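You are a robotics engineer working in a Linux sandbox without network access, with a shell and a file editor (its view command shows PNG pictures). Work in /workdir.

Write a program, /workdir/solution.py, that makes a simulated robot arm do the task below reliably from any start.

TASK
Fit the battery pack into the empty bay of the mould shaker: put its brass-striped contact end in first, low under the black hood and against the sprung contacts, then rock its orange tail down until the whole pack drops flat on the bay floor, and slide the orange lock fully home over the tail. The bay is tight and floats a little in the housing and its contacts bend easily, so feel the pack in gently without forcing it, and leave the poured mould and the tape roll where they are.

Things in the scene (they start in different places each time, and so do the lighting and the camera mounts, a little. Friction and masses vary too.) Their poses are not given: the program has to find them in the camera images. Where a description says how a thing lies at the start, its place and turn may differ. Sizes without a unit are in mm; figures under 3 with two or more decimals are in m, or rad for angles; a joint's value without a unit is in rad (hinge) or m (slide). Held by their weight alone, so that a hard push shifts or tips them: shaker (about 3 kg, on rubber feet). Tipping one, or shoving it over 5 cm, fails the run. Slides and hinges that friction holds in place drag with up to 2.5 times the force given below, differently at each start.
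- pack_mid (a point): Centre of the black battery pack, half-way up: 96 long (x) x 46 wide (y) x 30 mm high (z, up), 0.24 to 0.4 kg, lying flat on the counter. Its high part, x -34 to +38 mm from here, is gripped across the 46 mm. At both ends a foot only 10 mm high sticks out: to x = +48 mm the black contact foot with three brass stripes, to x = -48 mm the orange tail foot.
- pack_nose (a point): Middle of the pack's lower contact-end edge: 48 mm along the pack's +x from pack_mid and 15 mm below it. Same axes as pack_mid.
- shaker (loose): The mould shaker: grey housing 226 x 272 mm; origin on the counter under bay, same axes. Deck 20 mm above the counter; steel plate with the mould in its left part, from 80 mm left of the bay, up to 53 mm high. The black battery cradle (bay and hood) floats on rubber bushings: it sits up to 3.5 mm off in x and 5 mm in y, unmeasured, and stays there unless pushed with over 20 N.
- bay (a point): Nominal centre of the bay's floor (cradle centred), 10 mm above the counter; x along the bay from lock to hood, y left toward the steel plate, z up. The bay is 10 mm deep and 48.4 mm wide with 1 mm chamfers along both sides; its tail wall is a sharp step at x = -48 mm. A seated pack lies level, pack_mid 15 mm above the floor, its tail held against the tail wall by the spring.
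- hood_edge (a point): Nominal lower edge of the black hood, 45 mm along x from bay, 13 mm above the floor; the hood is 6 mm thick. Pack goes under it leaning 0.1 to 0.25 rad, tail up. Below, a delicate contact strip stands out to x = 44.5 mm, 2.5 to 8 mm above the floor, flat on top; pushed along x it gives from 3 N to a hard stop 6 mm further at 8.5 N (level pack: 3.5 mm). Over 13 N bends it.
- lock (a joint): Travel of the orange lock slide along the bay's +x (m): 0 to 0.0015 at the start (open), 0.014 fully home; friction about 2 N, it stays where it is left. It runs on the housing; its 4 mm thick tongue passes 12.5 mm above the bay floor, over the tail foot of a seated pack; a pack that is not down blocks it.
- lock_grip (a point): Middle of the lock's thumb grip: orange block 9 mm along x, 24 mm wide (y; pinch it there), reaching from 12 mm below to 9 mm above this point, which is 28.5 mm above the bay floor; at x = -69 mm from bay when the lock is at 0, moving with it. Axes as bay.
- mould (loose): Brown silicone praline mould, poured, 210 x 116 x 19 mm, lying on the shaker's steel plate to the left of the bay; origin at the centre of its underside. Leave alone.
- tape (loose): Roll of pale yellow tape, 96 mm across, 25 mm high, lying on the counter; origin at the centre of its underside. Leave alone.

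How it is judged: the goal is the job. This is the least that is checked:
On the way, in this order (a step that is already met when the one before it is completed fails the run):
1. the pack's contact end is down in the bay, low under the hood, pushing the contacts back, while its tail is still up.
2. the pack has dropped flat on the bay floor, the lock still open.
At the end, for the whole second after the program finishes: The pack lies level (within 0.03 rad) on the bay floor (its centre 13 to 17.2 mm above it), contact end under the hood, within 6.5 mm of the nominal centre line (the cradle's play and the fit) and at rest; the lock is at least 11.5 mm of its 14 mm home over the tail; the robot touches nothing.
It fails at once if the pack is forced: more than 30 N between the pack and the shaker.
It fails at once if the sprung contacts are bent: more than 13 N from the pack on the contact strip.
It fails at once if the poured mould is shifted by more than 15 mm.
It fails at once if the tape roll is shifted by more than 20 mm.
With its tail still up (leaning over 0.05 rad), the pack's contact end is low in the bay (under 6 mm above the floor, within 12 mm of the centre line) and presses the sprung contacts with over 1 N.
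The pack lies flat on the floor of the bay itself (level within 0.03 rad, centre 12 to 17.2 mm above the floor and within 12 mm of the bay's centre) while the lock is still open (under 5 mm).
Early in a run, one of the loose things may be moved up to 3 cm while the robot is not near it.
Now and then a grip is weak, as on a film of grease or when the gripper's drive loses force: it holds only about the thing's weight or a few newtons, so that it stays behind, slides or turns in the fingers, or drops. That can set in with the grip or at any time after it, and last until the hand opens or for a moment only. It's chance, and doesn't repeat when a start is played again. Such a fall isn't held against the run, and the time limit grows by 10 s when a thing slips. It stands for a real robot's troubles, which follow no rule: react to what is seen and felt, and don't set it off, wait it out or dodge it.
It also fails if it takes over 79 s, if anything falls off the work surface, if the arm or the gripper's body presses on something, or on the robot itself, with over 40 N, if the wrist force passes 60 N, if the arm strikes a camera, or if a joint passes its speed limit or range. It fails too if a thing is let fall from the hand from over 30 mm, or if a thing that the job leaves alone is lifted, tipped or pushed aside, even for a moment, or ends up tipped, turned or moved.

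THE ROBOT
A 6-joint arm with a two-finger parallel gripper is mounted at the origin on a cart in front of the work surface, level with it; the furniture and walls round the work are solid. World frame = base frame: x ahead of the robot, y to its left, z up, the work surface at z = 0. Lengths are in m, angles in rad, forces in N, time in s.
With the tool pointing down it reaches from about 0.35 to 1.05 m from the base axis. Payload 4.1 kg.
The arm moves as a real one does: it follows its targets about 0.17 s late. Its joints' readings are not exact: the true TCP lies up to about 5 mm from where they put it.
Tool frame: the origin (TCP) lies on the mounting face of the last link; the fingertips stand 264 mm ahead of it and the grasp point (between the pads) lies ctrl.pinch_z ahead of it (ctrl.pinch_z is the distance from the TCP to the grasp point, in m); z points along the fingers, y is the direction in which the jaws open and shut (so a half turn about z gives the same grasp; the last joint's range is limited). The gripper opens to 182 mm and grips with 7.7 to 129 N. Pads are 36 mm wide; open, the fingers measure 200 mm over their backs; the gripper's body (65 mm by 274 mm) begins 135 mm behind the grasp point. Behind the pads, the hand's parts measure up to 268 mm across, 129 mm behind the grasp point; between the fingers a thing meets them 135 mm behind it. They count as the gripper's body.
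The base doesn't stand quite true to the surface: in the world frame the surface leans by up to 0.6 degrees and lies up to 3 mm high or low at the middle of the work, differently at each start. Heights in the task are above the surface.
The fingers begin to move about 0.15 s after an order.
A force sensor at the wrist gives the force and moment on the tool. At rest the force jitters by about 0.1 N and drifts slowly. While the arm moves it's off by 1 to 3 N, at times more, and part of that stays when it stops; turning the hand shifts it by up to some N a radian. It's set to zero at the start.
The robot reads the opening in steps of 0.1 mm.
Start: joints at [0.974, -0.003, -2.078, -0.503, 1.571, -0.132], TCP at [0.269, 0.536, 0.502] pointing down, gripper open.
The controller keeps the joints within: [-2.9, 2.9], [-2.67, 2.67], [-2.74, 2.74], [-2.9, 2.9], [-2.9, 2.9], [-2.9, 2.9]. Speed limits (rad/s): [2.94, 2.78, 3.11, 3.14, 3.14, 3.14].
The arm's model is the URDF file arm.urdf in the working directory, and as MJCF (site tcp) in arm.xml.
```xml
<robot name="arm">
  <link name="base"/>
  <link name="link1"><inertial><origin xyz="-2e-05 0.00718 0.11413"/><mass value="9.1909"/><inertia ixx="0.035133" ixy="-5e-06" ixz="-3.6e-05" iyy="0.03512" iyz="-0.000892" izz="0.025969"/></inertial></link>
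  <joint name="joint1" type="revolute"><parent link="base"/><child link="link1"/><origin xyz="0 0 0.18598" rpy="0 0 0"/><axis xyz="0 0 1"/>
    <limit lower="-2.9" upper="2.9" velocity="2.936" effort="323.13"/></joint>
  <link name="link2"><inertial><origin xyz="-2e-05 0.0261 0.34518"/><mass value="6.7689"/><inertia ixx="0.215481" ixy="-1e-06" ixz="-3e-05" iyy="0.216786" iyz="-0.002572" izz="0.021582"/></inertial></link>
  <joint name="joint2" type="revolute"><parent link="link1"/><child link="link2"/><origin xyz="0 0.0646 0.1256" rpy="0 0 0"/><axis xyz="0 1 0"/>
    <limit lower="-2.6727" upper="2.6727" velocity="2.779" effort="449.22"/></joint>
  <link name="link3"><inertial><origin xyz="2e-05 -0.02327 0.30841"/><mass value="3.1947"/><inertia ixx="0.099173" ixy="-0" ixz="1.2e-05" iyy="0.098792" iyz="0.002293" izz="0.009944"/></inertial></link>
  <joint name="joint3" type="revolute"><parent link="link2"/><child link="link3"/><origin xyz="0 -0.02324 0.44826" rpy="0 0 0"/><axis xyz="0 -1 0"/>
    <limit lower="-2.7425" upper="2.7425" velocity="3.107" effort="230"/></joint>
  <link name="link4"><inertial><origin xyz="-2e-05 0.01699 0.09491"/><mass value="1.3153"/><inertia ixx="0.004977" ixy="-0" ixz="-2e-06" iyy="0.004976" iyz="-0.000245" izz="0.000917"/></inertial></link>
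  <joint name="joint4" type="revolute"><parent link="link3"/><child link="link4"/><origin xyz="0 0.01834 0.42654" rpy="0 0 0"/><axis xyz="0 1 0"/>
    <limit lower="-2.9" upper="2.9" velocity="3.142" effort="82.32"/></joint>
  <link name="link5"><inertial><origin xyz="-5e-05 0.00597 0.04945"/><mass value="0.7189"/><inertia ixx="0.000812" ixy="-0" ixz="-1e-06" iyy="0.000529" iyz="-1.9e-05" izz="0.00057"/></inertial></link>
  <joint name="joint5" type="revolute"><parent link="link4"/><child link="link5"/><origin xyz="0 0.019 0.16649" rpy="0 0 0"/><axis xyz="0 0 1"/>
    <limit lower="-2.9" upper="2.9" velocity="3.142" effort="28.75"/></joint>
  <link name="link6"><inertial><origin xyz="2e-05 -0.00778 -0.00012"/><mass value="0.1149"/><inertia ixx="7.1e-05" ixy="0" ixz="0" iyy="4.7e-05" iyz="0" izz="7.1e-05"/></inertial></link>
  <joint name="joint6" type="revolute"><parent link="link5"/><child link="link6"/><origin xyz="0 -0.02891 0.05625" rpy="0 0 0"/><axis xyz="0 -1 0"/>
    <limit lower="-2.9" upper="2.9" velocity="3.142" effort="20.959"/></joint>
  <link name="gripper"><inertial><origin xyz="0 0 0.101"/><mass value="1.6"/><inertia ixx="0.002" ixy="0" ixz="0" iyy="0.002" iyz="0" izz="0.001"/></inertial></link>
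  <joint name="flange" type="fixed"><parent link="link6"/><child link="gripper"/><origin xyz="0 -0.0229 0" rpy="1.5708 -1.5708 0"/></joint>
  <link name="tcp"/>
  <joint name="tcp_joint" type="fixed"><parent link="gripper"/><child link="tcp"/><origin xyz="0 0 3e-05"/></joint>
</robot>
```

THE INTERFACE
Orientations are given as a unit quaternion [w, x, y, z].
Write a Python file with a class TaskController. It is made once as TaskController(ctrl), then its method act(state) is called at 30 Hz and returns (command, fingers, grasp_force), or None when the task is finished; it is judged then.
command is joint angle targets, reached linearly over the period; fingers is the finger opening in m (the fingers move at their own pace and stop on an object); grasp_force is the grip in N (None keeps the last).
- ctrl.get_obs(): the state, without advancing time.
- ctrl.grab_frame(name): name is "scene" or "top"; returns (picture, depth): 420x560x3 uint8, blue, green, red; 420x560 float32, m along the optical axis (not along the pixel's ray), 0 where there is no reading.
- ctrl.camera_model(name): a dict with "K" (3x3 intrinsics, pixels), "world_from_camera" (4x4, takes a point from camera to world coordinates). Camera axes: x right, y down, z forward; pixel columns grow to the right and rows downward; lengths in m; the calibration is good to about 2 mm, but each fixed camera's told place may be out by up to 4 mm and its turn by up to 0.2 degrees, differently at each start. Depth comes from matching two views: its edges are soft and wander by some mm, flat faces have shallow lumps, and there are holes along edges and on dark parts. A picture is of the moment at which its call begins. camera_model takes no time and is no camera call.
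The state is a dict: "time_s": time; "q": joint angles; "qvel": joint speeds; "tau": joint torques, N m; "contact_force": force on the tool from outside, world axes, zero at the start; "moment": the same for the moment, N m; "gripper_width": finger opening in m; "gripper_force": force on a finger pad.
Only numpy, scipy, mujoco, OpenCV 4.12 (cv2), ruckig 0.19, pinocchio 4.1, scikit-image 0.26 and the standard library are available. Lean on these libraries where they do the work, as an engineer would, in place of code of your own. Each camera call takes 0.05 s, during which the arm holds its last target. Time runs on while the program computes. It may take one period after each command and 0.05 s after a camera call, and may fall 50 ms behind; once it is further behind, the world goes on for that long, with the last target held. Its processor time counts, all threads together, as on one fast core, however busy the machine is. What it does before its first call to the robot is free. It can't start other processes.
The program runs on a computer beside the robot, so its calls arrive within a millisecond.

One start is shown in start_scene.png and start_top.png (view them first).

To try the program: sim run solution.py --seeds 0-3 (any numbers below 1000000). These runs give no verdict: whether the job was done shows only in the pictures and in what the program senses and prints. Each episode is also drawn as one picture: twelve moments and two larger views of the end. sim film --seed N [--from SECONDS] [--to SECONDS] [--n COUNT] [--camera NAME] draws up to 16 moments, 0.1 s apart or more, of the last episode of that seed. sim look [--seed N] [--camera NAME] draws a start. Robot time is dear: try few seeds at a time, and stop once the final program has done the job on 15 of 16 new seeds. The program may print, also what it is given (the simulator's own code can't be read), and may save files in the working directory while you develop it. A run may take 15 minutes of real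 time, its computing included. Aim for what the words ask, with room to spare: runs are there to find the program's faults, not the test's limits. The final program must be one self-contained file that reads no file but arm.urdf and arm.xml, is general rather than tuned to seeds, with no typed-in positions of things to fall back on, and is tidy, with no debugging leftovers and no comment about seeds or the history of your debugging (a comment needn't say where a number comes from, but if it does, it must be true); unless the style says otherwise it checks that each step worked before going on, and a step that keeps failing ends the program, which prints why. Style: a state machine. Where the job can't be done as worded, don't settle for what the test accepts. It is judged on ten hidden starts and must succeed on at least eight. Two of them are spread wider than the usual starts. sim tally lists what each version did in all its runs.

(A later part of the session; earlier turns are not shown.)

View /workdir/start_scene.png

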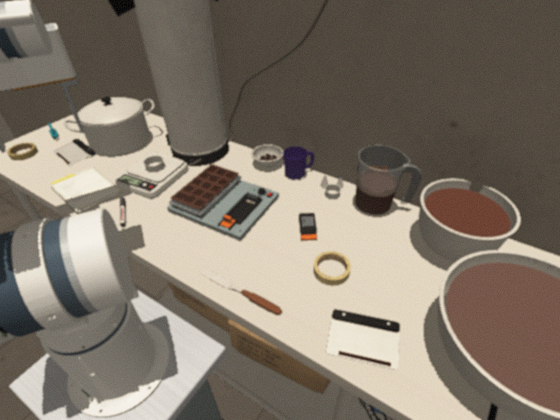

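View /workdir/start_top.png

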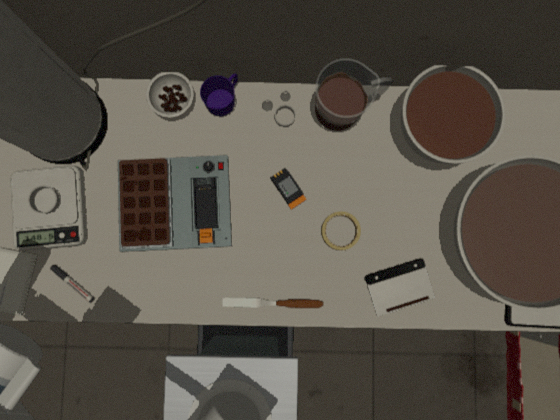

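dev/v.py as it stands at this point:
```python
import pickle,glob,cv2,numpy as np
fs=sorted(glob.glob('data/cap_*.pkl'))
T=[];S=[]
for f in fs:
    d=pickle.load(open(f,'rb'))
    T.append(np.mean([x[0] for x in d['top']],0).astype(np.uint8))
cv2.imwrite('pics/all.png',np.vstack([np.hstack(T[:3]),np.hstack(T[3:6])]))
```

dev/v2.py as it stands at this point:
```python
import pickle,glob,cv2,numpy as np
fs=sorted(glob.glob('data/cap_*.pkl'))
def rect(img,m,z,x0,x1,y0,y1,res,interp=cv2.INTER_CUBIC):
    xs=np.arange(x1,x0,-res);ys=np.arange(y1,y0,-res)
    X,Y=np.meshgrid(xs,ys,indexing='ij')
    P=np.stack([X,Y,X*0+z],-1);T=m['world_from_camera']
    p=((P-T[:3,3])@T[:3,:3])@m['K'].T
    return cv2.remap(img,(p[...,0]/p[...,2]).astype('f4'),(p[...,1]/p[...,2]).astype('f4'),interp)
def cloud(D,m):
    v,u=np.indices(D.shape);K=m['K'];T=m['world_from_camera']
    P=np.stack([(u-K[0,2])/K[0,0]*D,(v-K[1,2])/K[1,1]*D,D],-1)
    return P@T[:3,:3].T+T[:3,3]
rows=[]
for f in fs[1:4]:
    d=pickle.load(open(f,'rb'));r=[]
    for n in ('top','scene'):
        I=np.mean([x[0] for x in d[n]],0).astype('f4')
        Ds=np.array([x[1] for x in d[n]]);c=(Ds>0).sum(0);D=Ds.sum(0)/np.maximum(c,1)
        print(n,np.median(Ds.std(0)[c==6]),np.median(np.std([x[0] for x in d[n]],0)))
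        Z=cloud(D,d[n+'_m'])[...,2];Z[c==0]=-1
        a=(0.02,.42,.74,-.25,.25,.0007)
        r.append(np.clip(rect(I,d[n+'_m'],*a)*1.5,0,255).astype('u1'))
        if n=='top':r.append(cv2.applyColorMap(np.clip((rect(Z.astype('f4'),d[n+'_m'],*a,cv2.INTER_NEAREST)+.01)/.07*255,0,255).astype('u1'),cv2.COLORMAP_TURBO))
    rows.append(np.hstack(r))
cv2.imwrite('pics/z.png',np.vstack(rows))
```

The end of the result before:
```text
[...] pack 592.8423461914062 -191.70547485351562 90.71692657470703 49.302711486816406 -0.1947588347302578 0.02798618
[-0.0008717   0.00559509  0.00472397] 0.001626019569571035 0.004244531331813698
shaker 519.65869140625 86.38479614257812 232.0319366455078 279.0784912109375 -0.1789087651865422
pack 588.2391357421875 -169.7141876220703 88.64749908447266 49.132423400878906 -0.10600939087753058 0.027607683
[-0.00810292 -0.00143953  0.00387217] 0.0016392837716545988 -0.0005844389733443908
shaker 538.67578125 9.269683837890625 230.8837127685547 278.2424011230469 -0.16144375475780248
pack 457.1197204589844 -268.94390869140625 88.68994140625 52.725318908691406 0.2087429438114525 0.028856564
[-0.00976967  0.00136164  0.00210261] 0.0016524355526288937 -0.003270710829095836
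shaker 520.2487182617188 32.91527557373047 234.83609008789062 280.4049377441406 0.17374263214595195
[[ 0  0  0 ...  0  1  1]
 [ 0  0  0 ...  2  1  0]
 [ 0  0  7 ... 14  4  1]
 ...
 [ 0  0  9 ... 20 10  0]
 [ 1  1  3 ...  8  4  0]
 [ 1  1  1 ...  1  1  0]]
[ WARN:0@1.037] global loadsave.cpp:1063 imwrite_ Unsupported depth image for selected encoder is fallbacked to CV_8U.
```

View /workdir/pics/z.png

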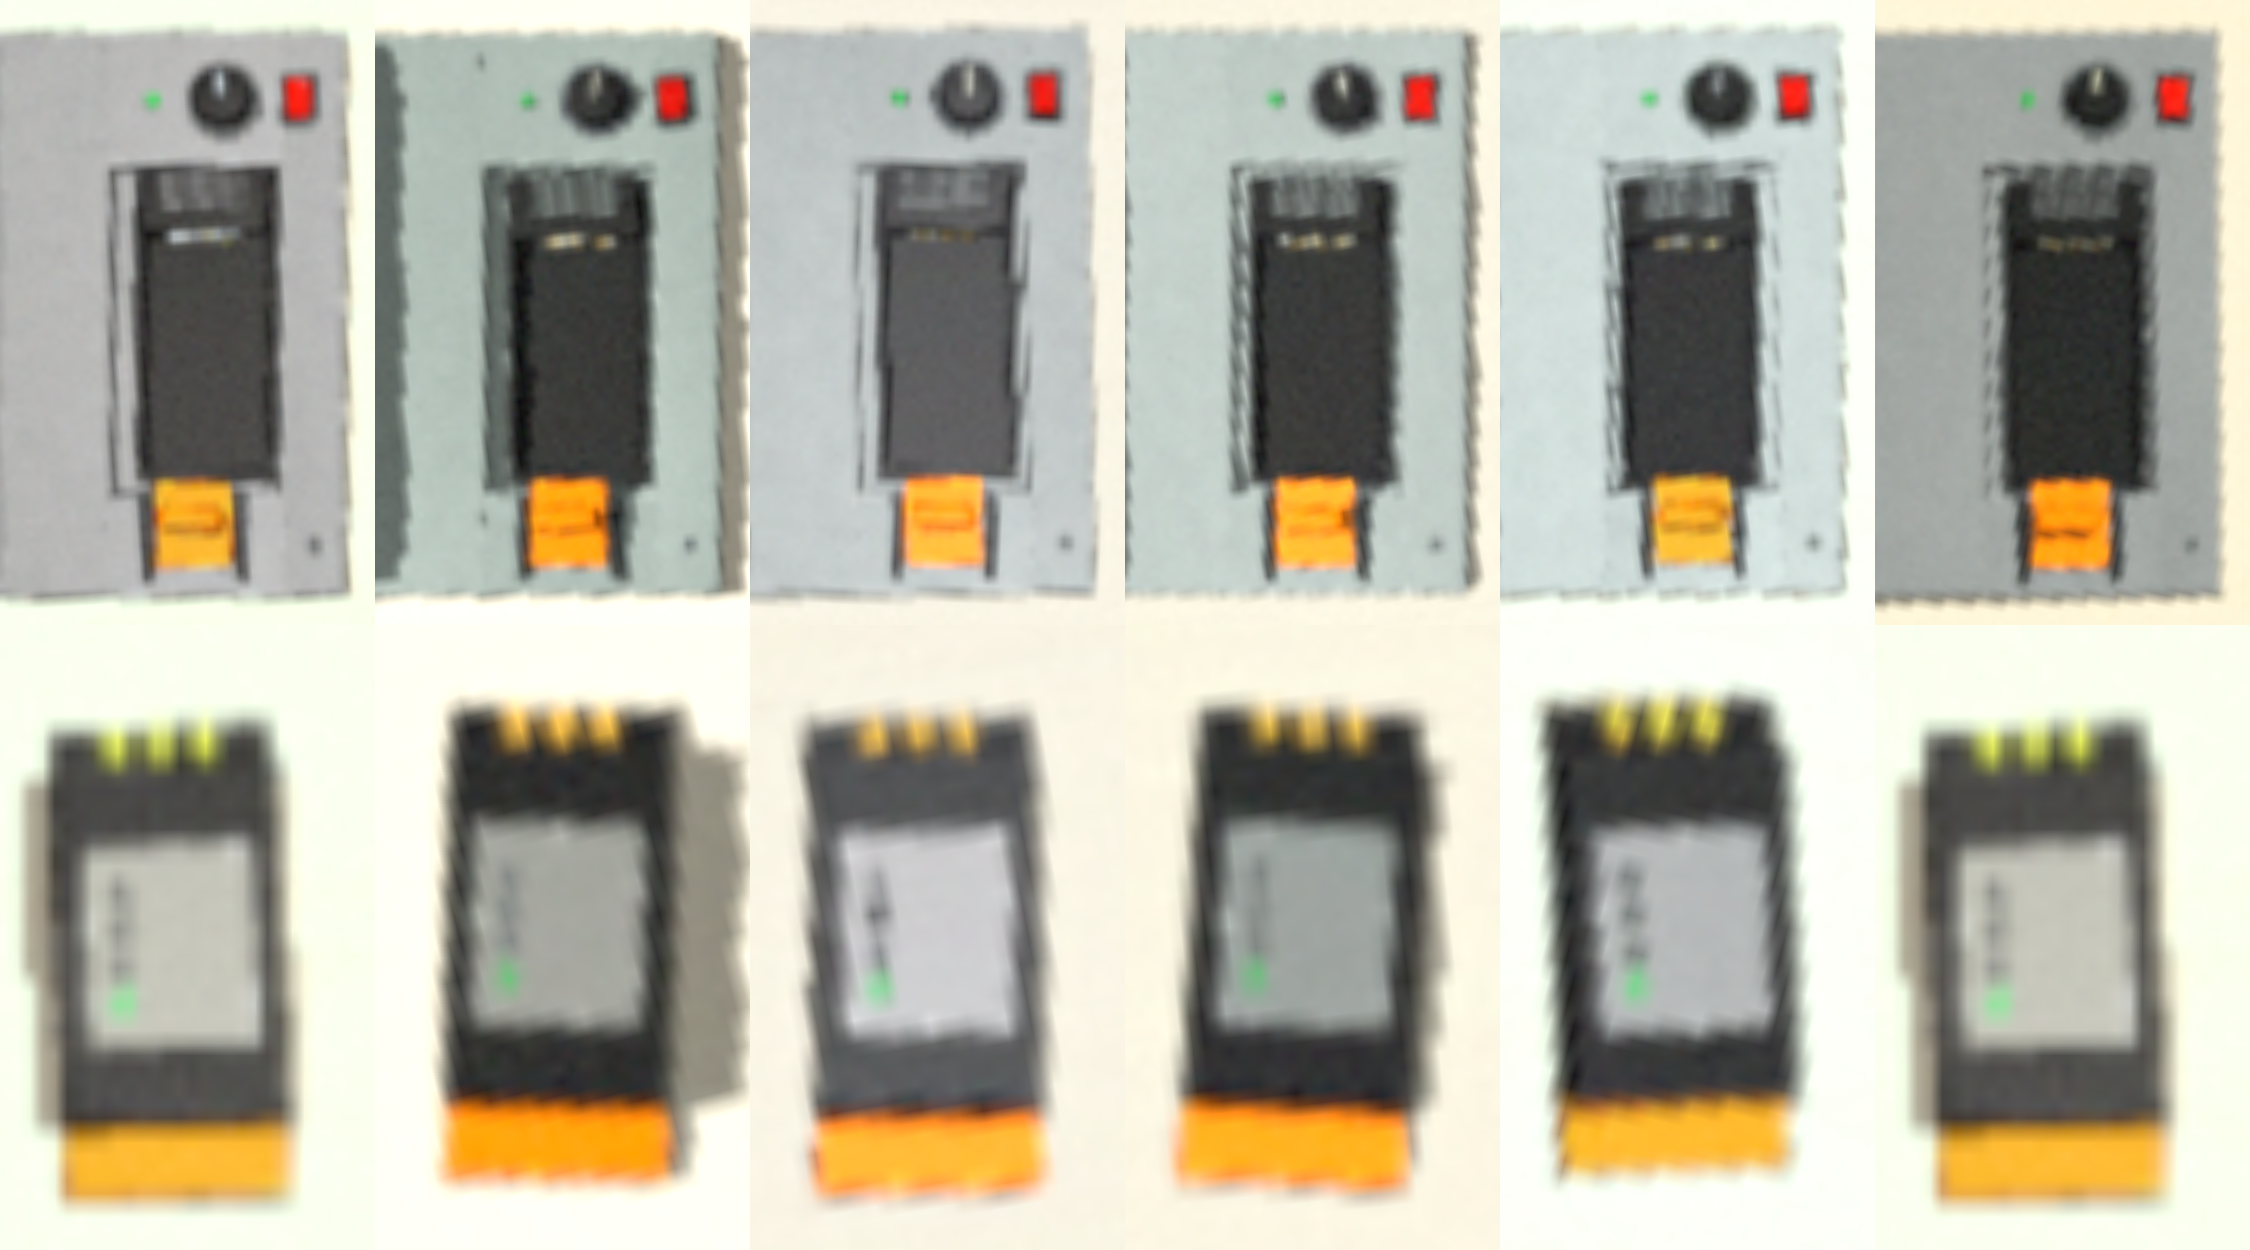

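```bash
cd /workdir; cat > dev/p1_vision.py <<'E'
"""Fit the battery pack into the mould shaker's bay and close the lock.

The top camera finds the shaker and the pack. The closed fingertips then feel
the bay's floor and walls, which places the bay in the arm's own coordinates.
The pack is put in nose first under force control, rocked flat and let go, and
the lock is pinched and slid to its stop. Poses are 4x4 matrices; SI units.
"""
from collections import deque

import cv2
import mujoco
import numpy as np
from scipy.optimize import minimize
from scipy.spatial.transform import Rotation

MM = 1e-3
DT = 1 / 30
X, Y, Z = np.eye(3)

# Pack, in the frame of its nose (the lower edge of the contact end).
PACK_LENGTH = 96 * MM
PACK_WIDTH = 46 * MM
PACK_HEIGHT = 30 * MM
TAIL_TOP = np.array([-89, 0, 10]) * MM

# Bay, in the frame of its floor's centre.
FLOOR_HEIGHT = 10 * MM
BAY_WIDTH = 48.4 * MM
TAIL_WALL_X = -48 * MM
STRIP_X = 44.5 * MM
STRIP_TOP = 8 * MM
LOCK_GRIP = np.array([-69, 0, 28.5]) * MM
LOCK_WIDTH = 24 * MM
LOCK_TRAVEL = 14 * MM


class Fault(Exception):
    """A step did not work; the state machine decides how to go on."""


# ---------------------------------------------------------------- geometry

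def shift(x=0.0, y=0.0, z=0.0):
    pose = np.eye(4)
    pose[:3, 3] = x, y, z
    return pose


def turn(rotvec):
    pose = np.eye(4)
    pose[:3, :3] = Rotation.from_rotvec(rotvec).as_matrix()
    return pose


def apply(pose, points):
    return points @ pose[:3, :3].T + pose[:3, 3]


def relative(frame, pose):
    return np.linalg.inv(frame) @ pose


def rotvec_between(start, end):
    return Rotation.from_matrix(end[:3, :3] @ start[:3, :3].T).as_rotvec()


def yaw_of(pose):
    return np.arctan2(pose[1, 0], pose[0, 0])


def lean_of(pose):
    """Angle by which the pose's x axis points downward."""
    return -np.arcsin(pose[2, 0])


def fit_plane(points, tolerance):
    """Coefficients of z = a x + b y + c, with outliers left out."""
    design = np.c_[points[:, :2], np.ones(len(points))]
    keep = np.ones(len(points), bool)
    for scale in (3, 2, 1, 1):
        plane = np.linalg.lstsq(design[keep], points[keep, 2], rcond=None)[0]
        keep = np.abs(design @ plane - points[:, 2]) < scale * tolerance
    return plane


def tilt_of(plane):
    """The rotation that takes the z axis to the plane's normal."""
    return turn(np.arctan([plane[1], -plane[0], 0.0]))


# -------------------------------------------------------------- perception

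def patch(channel, x_span, y_span, z, inside, step=1.5):
    """Expected look of a flat rectangle (given in mm): 1 where inside(x, y) holds, else 0."""
    x, y = (a.ravel() for a in np.meshgrid(
        *(np.linspace(lo, hi, round((hi - lo) / step) + 1) for lo, hi in (x_span, y_span))))
    return channel, np.c_[x, y, np.full(x.shape, z)] * MM, inside(x, y).astype(np.float32)


def box(x0, x1, y0, y1):
    return lambda x, y: (x > x0) & (x < x1) & (y > y0) & (y < y1)


def pack_look(step):
    """Grey label on the black top, and the orange tail."""
    return [patch("light", (-80, -12), (-21, 21), 30, box(-67, -25, -17, 17), step),
            patch("orange", (-102, -76), (-29, 29), 10, box(-96, -82, -23, 23), step)]


def shaker_look(step):
    """Black knob, red switch and orange lock."""
    return [patch("light", (80, 118), (-29, 8), 15,
                  lambda x, y: np.hypot(x - 99.5, y + 10.5) > 13, step),
            patch("red", (86, 114), (-53, -29), 13, box(92, 108, -46.5, -35.5), step),
            patch("orange", (-94, -60), (-22, 22), 16.5, box(-87.5, 0, -15.5, 15.5), step)]


CRADLE_SIDES = [patch("dark", (-45, 40), (-31, 31), 10, box(-99, 99, -27.2, 27.2), 1.0)]
CRADLE_STRIP = [patch("light", (36, 52), (-12, 12), 6, box(42, 47, -99, 99), 1.0)]
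LOCK_LOOK = [patch("orange", (-96, -72), (-21, 21), 16.5, box(-88.25, 0, -15.5, 15.5), 1.0)]


class View:
    """A few averaged frames of one camera."""

    def __init__(self, ctrl, name, count):
        frames = [ctrl.grab_frame(name) for _ in range(count)]
        model = ctrl.camera_model(name)
        self.intrinsics = np.asarray(model["K"])
        self.pose = np.asarray(model["world_from_camera"])
        self.depths = np.array([depth for _, depth in frames])
        blue, green, red = cv2.split(np.mean([rgb for rgb, _ in frames], axis=0, dtype=np.float32))
        light = (blue + green + red) / 3
        warmth = (red - blue) / (red + blue + 40)
        yellowness = (green - blue) / (red + green + 40)
        self.channels = {
            "light": light,
            "dark": -np.log(light + 10),
            "orange": np.clip((warmth - 0.3) / 0.2, 0, 1) * np.clip((yellowness - 0.1) / 0.08, 0, 1),
            "red": np.clip((red - green) / (red + green + 40) / 0.5, 0, 1),
        }

    def cloud(self):
        """World point of every pixel; NaN where there is no depth."""
        seen = (self.depths > 0).sum(axis=0)
        depth = np.where(seen > 0, self.depths.sum(axis=0) / np.maximum(seen, 1), np.nan)
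        rows, cols = np.indices(depth.shape)
        rays = np.dstack([cols, rows, np.ones_like(rows)]) @ np.linalg.inv(self.intrinsics).T
        return apply(self.pose, rays * depth[..., None])

    def sample(self, image, points):
        """The image's values at the pixels that show the world points."""
        pixels = ((points - self.pose[:3, 3]) @ self.pose[:3, :3]) @ self.intrinsics.T
        pixels = np.atleast_3d(pixels[..., :2] / pixels[..., 2:]) if points.ndim == 3 \
            else (pixels[:, :2] / pixels[:, 2:])[None]
        values = cv2.remap(image, pixels.astype(np.float32), None, cv2.INTER_LINEAR)
        return values.reshape(points.shape[:-1] + image.shape[2:])

    def match(self, look, poses):
        """Correlation of each patch of a look with the picture, for a pose or a stack of poses."""
        scores = []
        for channel, points, expected in look:
            world = points @ np.swapaxes(poses[..., :3, :3], -1, -2) + poses[..., None, :3, 3]
            seen = self.sample(self.channels[channel], world)
            seen = seen - seen.mean(axis=-1, keepdims=True)
            expected = expected - expected.mean()
            scores.append(seen @ expected
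                          / (np.linalg.norm(seen, axis=-1) * np.linalg.norm(expected) + 1e-3))
        return np.array(scores)

    def refine(self, look, pose):
        """Slide and turn a pose in its own plane to the best match; returns it and its worst score."""
        centre = shift(*np.mean([points.mean(axis=0) for _, points, _ in look], axis=0))
        back = np.linalg.inv(centre)

        def moved(p):
            return pose @ centre @ shift(p[0] * MM, p[1] * MM) @ turn(Z * p[2] * 0.02) @ back

        best = minimize(lambda p: -self.match(look, moved(p)).sum(), np.zeros(3), method="Nelder-Mead",
                        options={"initial_simplex": np.vstack([np.zeros(3), 2 * np.eye(3)]),
                                 "xatol": 0.05, "fatol": 1e-3, "maxfev": 150})
        return moved(best.x), self.match(look, moved(best.x)).min()

    def best_offset(self, look, pose, axis, low, high):
        """The shift along one of the pose's axes that matches best."""
        offsets = np.arange(low, high, 0.2 * MM)
        scores = self.match(look, np.array([pose @ shift(*(axis * d)) for d in offsets]))
        return offsets[scores.sum(axis=0).argmax()]


class Survey:
    """Finds the counter, the shaker and the pack in a view of the top camera."""

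    def __init__(self, view):
        self.view = view
        cloud = view.cloud()
        reach = np.hypot(cloud[..., 0], cloud[..., 1])
        in_reach = (cloud[..., 0] > 0.3) & (reach < 0.85)
        self.plane = fit_plane(cloud[in_reach & (np.abs(cloud[..., 2]) < 0.015)][::5], 4 * MM)
        self.tilt = tilt_of(self.plane)
        self.height = cloud[..., 2] - cloud[..., :2] @ self.plane[:2] - self.plane[2]
        self.cloud = cloud
        low = in_reach & (self.height > -0.01) & (self.height < 0.08)
        self.orange = cloud[low & (view.channels["orange"] > 0.7)]

    def on_counter(self, x, y, yaw, height=0.0):
        return shift(x, y, self.plane @ [x, y, 1] + height) @ self.tilt @ turn(Z * yaw)

    def search(self, look, anchor, height, yaw_steps):
        """Best pose that puts the look's anchor point on an orange spot."""
        if len(self.orange) == 0:
            raise Fault("nothing orange is in sight")
        cells = np.unique(np.round(self.orange[:, :2] / (5 * MM)), axis=0) * 5 * MM
        spots = np.array([self.on_counter(x, y, 0.0, height) for x, y in cells])
        turns = np.array([turn(Z * yaw) @ shift(-anchor[0], -anchor[1])
                          for yaw in np.linspace(-np.pi, np.pi, yaw_steps, endpoint=False)])
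        best, best_score = None, -np.inf
        for spot in spots:
            scores = self.view.match(look, spot @ turns).sum(axis=0)
            if scores.max() > best_score:
                best, best_score = spot @ turns[scores.argmax()], scores.max()
        return best

    def shaker(self):
        """Pose of the bay's nominal centre."""
        pose = self.search(shaker_look(5), LOCK_GRIP, FLOOR_HEIGHT, 120)
        pose, score = self.view.refine(shaker_look(1.2), pose)
        if score < 0.5:
            raise Fault("the shaker is not in sight")
        turns = np.linspace(-0.024, 0.024, 25)
        sharpness = [self.edge_sharpness(pose @ turn(Z * angle)) for angle in turns]
        near = np.abs(turns - turns[np.argmax(sharpness)]) < 0.0101
        a, b, _ = np.polyfit(turns[near], np.array(sharpness)[near], 2)
        return pose @ turn(Z * np.clip(-b / (2 * a), turns[near][0], turns[near][-1]))

    def edge_sharpness(self, pose):
        """Greatest when the pose's axes run along the housing's four outer edges."""
        across = np.arange(-7, 7.1, 1.0)[:, None]
        along_x, along_y = np.arange(-90, 121, 2.0)[None], np.arange(-50, 207, 2.0)[None]
        total = 0.0
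        for x, y in ((along_x, across - 58), (along_x, across + 214),
                     (across - 98, along_y), (across + 128, along_y)):
            points = np.dstack(np.broadcast_arrays(x, y, 10.0)) * MM
            profile = self.view.sample(self.view.channels["dark"], apply(pose, points)).mean(axis=1)
            total += np.sum(np.diff(profile) ** 2)
        return total

    def cradle(self, shaker):
        """Pose of the bay's true centre."""
        pose = shaker @ shift(y=self.view.best_offset(CRADLE_SIDES, shaker, Y, -7 * MM, 7 * MM))
        return pose @ shift(x=self.view.best_offset(CRADLE_STRIP, pose, X, -5 * MM, 5 * MM))

    def lock_travel(self, shaker):
        return self.view.best_offset(LOCK_LOOK, shaker, X, -4 * MM, 18 * MM)

    def pack(self):
        """Pose of the pack's nose, wherever it lies face up."""
        pose, _ = self.view.refine(pack_look(2), self.search(pack_look(5), TAIL_TOP, 0.005, 48))
        for _ in range(2):
            pose, score = self.view.refine(pack_look(1.2), self.settle(pose))
        if score < 0.6:
            raise Fault("the pack is not in sight, face up")
        return pose

    def settle(self, pose):
        """Give a pack pose the height and tilt that the depth picture shows for its top."""
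        top = patch(None, (-76, -16), (-16, 16), 30, box(0, 0, 0, 0), 2.0)[1]
        points = self.view.sample(self.cloud.astype(np.float32), apply(pose, top))
        points = points[np.isfinite(points[:, 2])]
        if len(points) < 50:
            raise Fault("the pack's top gives no depth")
        centre = points.mean(axis=0)
        plane = fit_plane(points, 4 * MM)
        height = centre[2] - self.plane @ [centre[0], centre[1], 1]
        if height < PACK_HEIGHT + 4 * MM:
            plane = self.plane + [0, 0, PACK_HEIGHT]
        eye, middle = self.view.pose[:3, 3], top.mean(axis=0)
        ray = apply(pose, middle) - eye
        normal = np.array([-plane[0], -plane[1], 1.0])
        hit = eye + ray * (plane[2] - normal @ eye) / (normal @ ray)
        return shift(*hit) @ tilt_of(plane) @ turn(Z * yaw_of(pose)) @ shift(*-middle)

E
cat > dev/tv.py <<'E'
import pickle,glob,time,sys
exec(open('dev/p1_vision.py').read())
class C:
    def __init__(s,d):s.d=d;s.i=0
    def grab_frame(s,n):s.i+=1;return s.d[n][s.i%len(s.d[n])]
    def camera_model(s,n):return s.d[n+'_m']
A=[];B=[];O=[];O2=[]
def img(v,I,pose,x0,x1,y0,y1,z,res):
    x,y=np.meshgrid(np.arange(x1,x0,-res),np.arange(y1,y0,-res),indexing='ij')
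    return v.sample(I,apply(pose,np.dstack([x,y,x*0+z])*MM))
cv2.setNumThreads(1)
for f in sorted(glob.glob('data/cap_*.pkl')):
    d=pickle.load(open(f,'rb'));c=C(d)
    for rep in range(2):
        t=time.process_time();v=View(c,'top',3);s=Survey(v);t1=time.process_time();sh=s.shaker();t2=time.process_time();cr=s.cradle(sh);lk=s.lock_travel(sh);p=s.pack();t3=time.process_time()
        print(len(s.orange),'t %.2f %.2f %.2f'%(t1-t,t2-t1,t3-t2),'sh',(sh[:3,3]*1e3).round(1),round(yaw_of(sh),4),v.match(shaker_look(1.2),sh).round(2),'cr',(relative(sh,cr)[:2,3]*1e3).round(1),'lk %.1f'%(lk*1e3),'pack',(p[:3,3]*1e3).round(1),round(yaw_of(p),3),v.match(pack_look(1.2),p).round(2))
    I=np.mean([x[0] for x in d['top']],0).astype('f4')
    a=img(v,I,sh,-110,140,-75,75,10,.4);A.append(a.copy());B.append(img(v,I,p,-110,15,-37.5,37.5,30,.2))
    o=relative(sh,cr)[:2,3]*1e3
    cv2.rectangle(A[-1],(int((75-o[1]-27.2)/.4),int((140-o[0]-44.5)/.4)),(int((75-o[1]+27.2)/.4),int((140-o[0]+48)/.4)),(0,255,0))
    O.append(np.hstack([v.channels['orange'],View(c,'scene',2).channels['orange']])*255)
    O2.append(img(v,I,sh,-110,140,-75,230,10,.25))
cv2.imwrite('pics/z.png',np.clip(np.vstack([np.hstack(A),np.hstack(B)])*1.7,0,255).astype('u1'))
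cv2.imwrite('pics/o.png',np.vstack([np.hstack(O[i:i+2]) for i in (0,2,4)]).astype('u1'))
cv2.imwrite('pics/m.png',np.clip(np.mean(O2,0)*1.5,0,255).astype('u1'))
E
python dev/tv.py
```

View /workdir/pics/z.png

View /workdir/pics/o.png

View /workdir/pics/m.png

```text
248 t 0.05 0.18 0.17 sh [546.6  20.9   5. ] -0.0731 [0.86 0.92 0.95] cr [ 1.8 -4. ] lk 2.2 pack [ 583.2 -130.8   -6.3] 0.015 [0.9  0.89]
246 t 0.04 0.17 0.13 sh [546.7  21.    4.9] -0.073 [0.86 0.93 0.95] cr [ 1.8 -4. ] lk 2.2 pack [ 583.2 -130.8   -6.4] 0.018 [0.9  0.89]
272 t 0.03 0.18 0.14 sh [526.   -1.4  13.7] -0.1464 [0.82 0.92 0.94] cr [-0.8 -3.6] lk 2.2 pack [ 606.1 -158.2    2.5] -0.297 [0.91 0.89]
269 t 0.03 0.18 0.14 sh [526.   -1.4  13.8] -0.1465 [0.82 0.92 0.94] cr [-1.  -3.6] lk 2.2 pack [ 606.1 -158.3    2.7] -0.298 [0.9  0.89]
250 t 0.03 0.15 0.13 sh [559.9 -65.3   7.9] 0.0434 [0.84 0.91 0.92] cr [-2.  -1.8] lk 2.0 pack [ 641.2 -197.8   -1.5] -0.171 [0.92 0.87]
249 t 0.03 0.16 0.14 sh [560.  -65.3   7.8] 0.0434 [0.83 0.91 0.92] cr [-2. -2.] lk 2.0 pack [ 641.3 -197.7   -1.5] -0.169 [0.91 0.88]
274 t 0.03 0.17 0.15 sh [492.4  13.7  14.4] -0.1786 [0.86 0.93 0.93] cr [-1.8 -2. ] lk 2.4 pack [ 637.6 -175.5    3.2] -0.147 [0.92 0.87]
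272 t 0.03 0.17 0.15 sh [492.4  13.7  14.5] -0.1787 [0.86 0.93 0.93] cr [-1.8 -2. ] lk 2.4 pack [ 637.7 -175.5    3.3] -0.145 [0.92 0.87]
234 t 0.03 0.16 0.14 sh [512.8 -64.6   9.9] -0.1517 [0.89 0.92 0.88] cr [-2.4  1.4] lk 3.6 pack [ 5.045e+02 -2.555e+02  2.000e-01] 0.245 [0.9 0.9]
235 t 0.03 0.16 0.13 sh [512.8 -64.6  10. ] -0.1515 [0.89 0.92 0.88] cr [-2.4  1.4] lk 3.6 pack [ 5.045e+02 -2.557e+02  3.000e-01] 0.242 [0.9 0.9]
285 t 0.02 0.13 0.12 sh [519.2 -46.5   7.1] 0.184 [0.88 0.9  0.94] cr [-1.8 -1.8] lk 1.6 pack [ 501.9 -367.6   -3.2] -0.234 [0.91 0.92]
285 t 0.02 0.13 0.11 sh [519.3 -46.4   7. ] 0.184 [0.87 0.89 0.95] cr [-1.8 -2. ] lk 1.6 pack [ 501.9 -367.3   -3.3] -0.228 [0.92 0.92]
```

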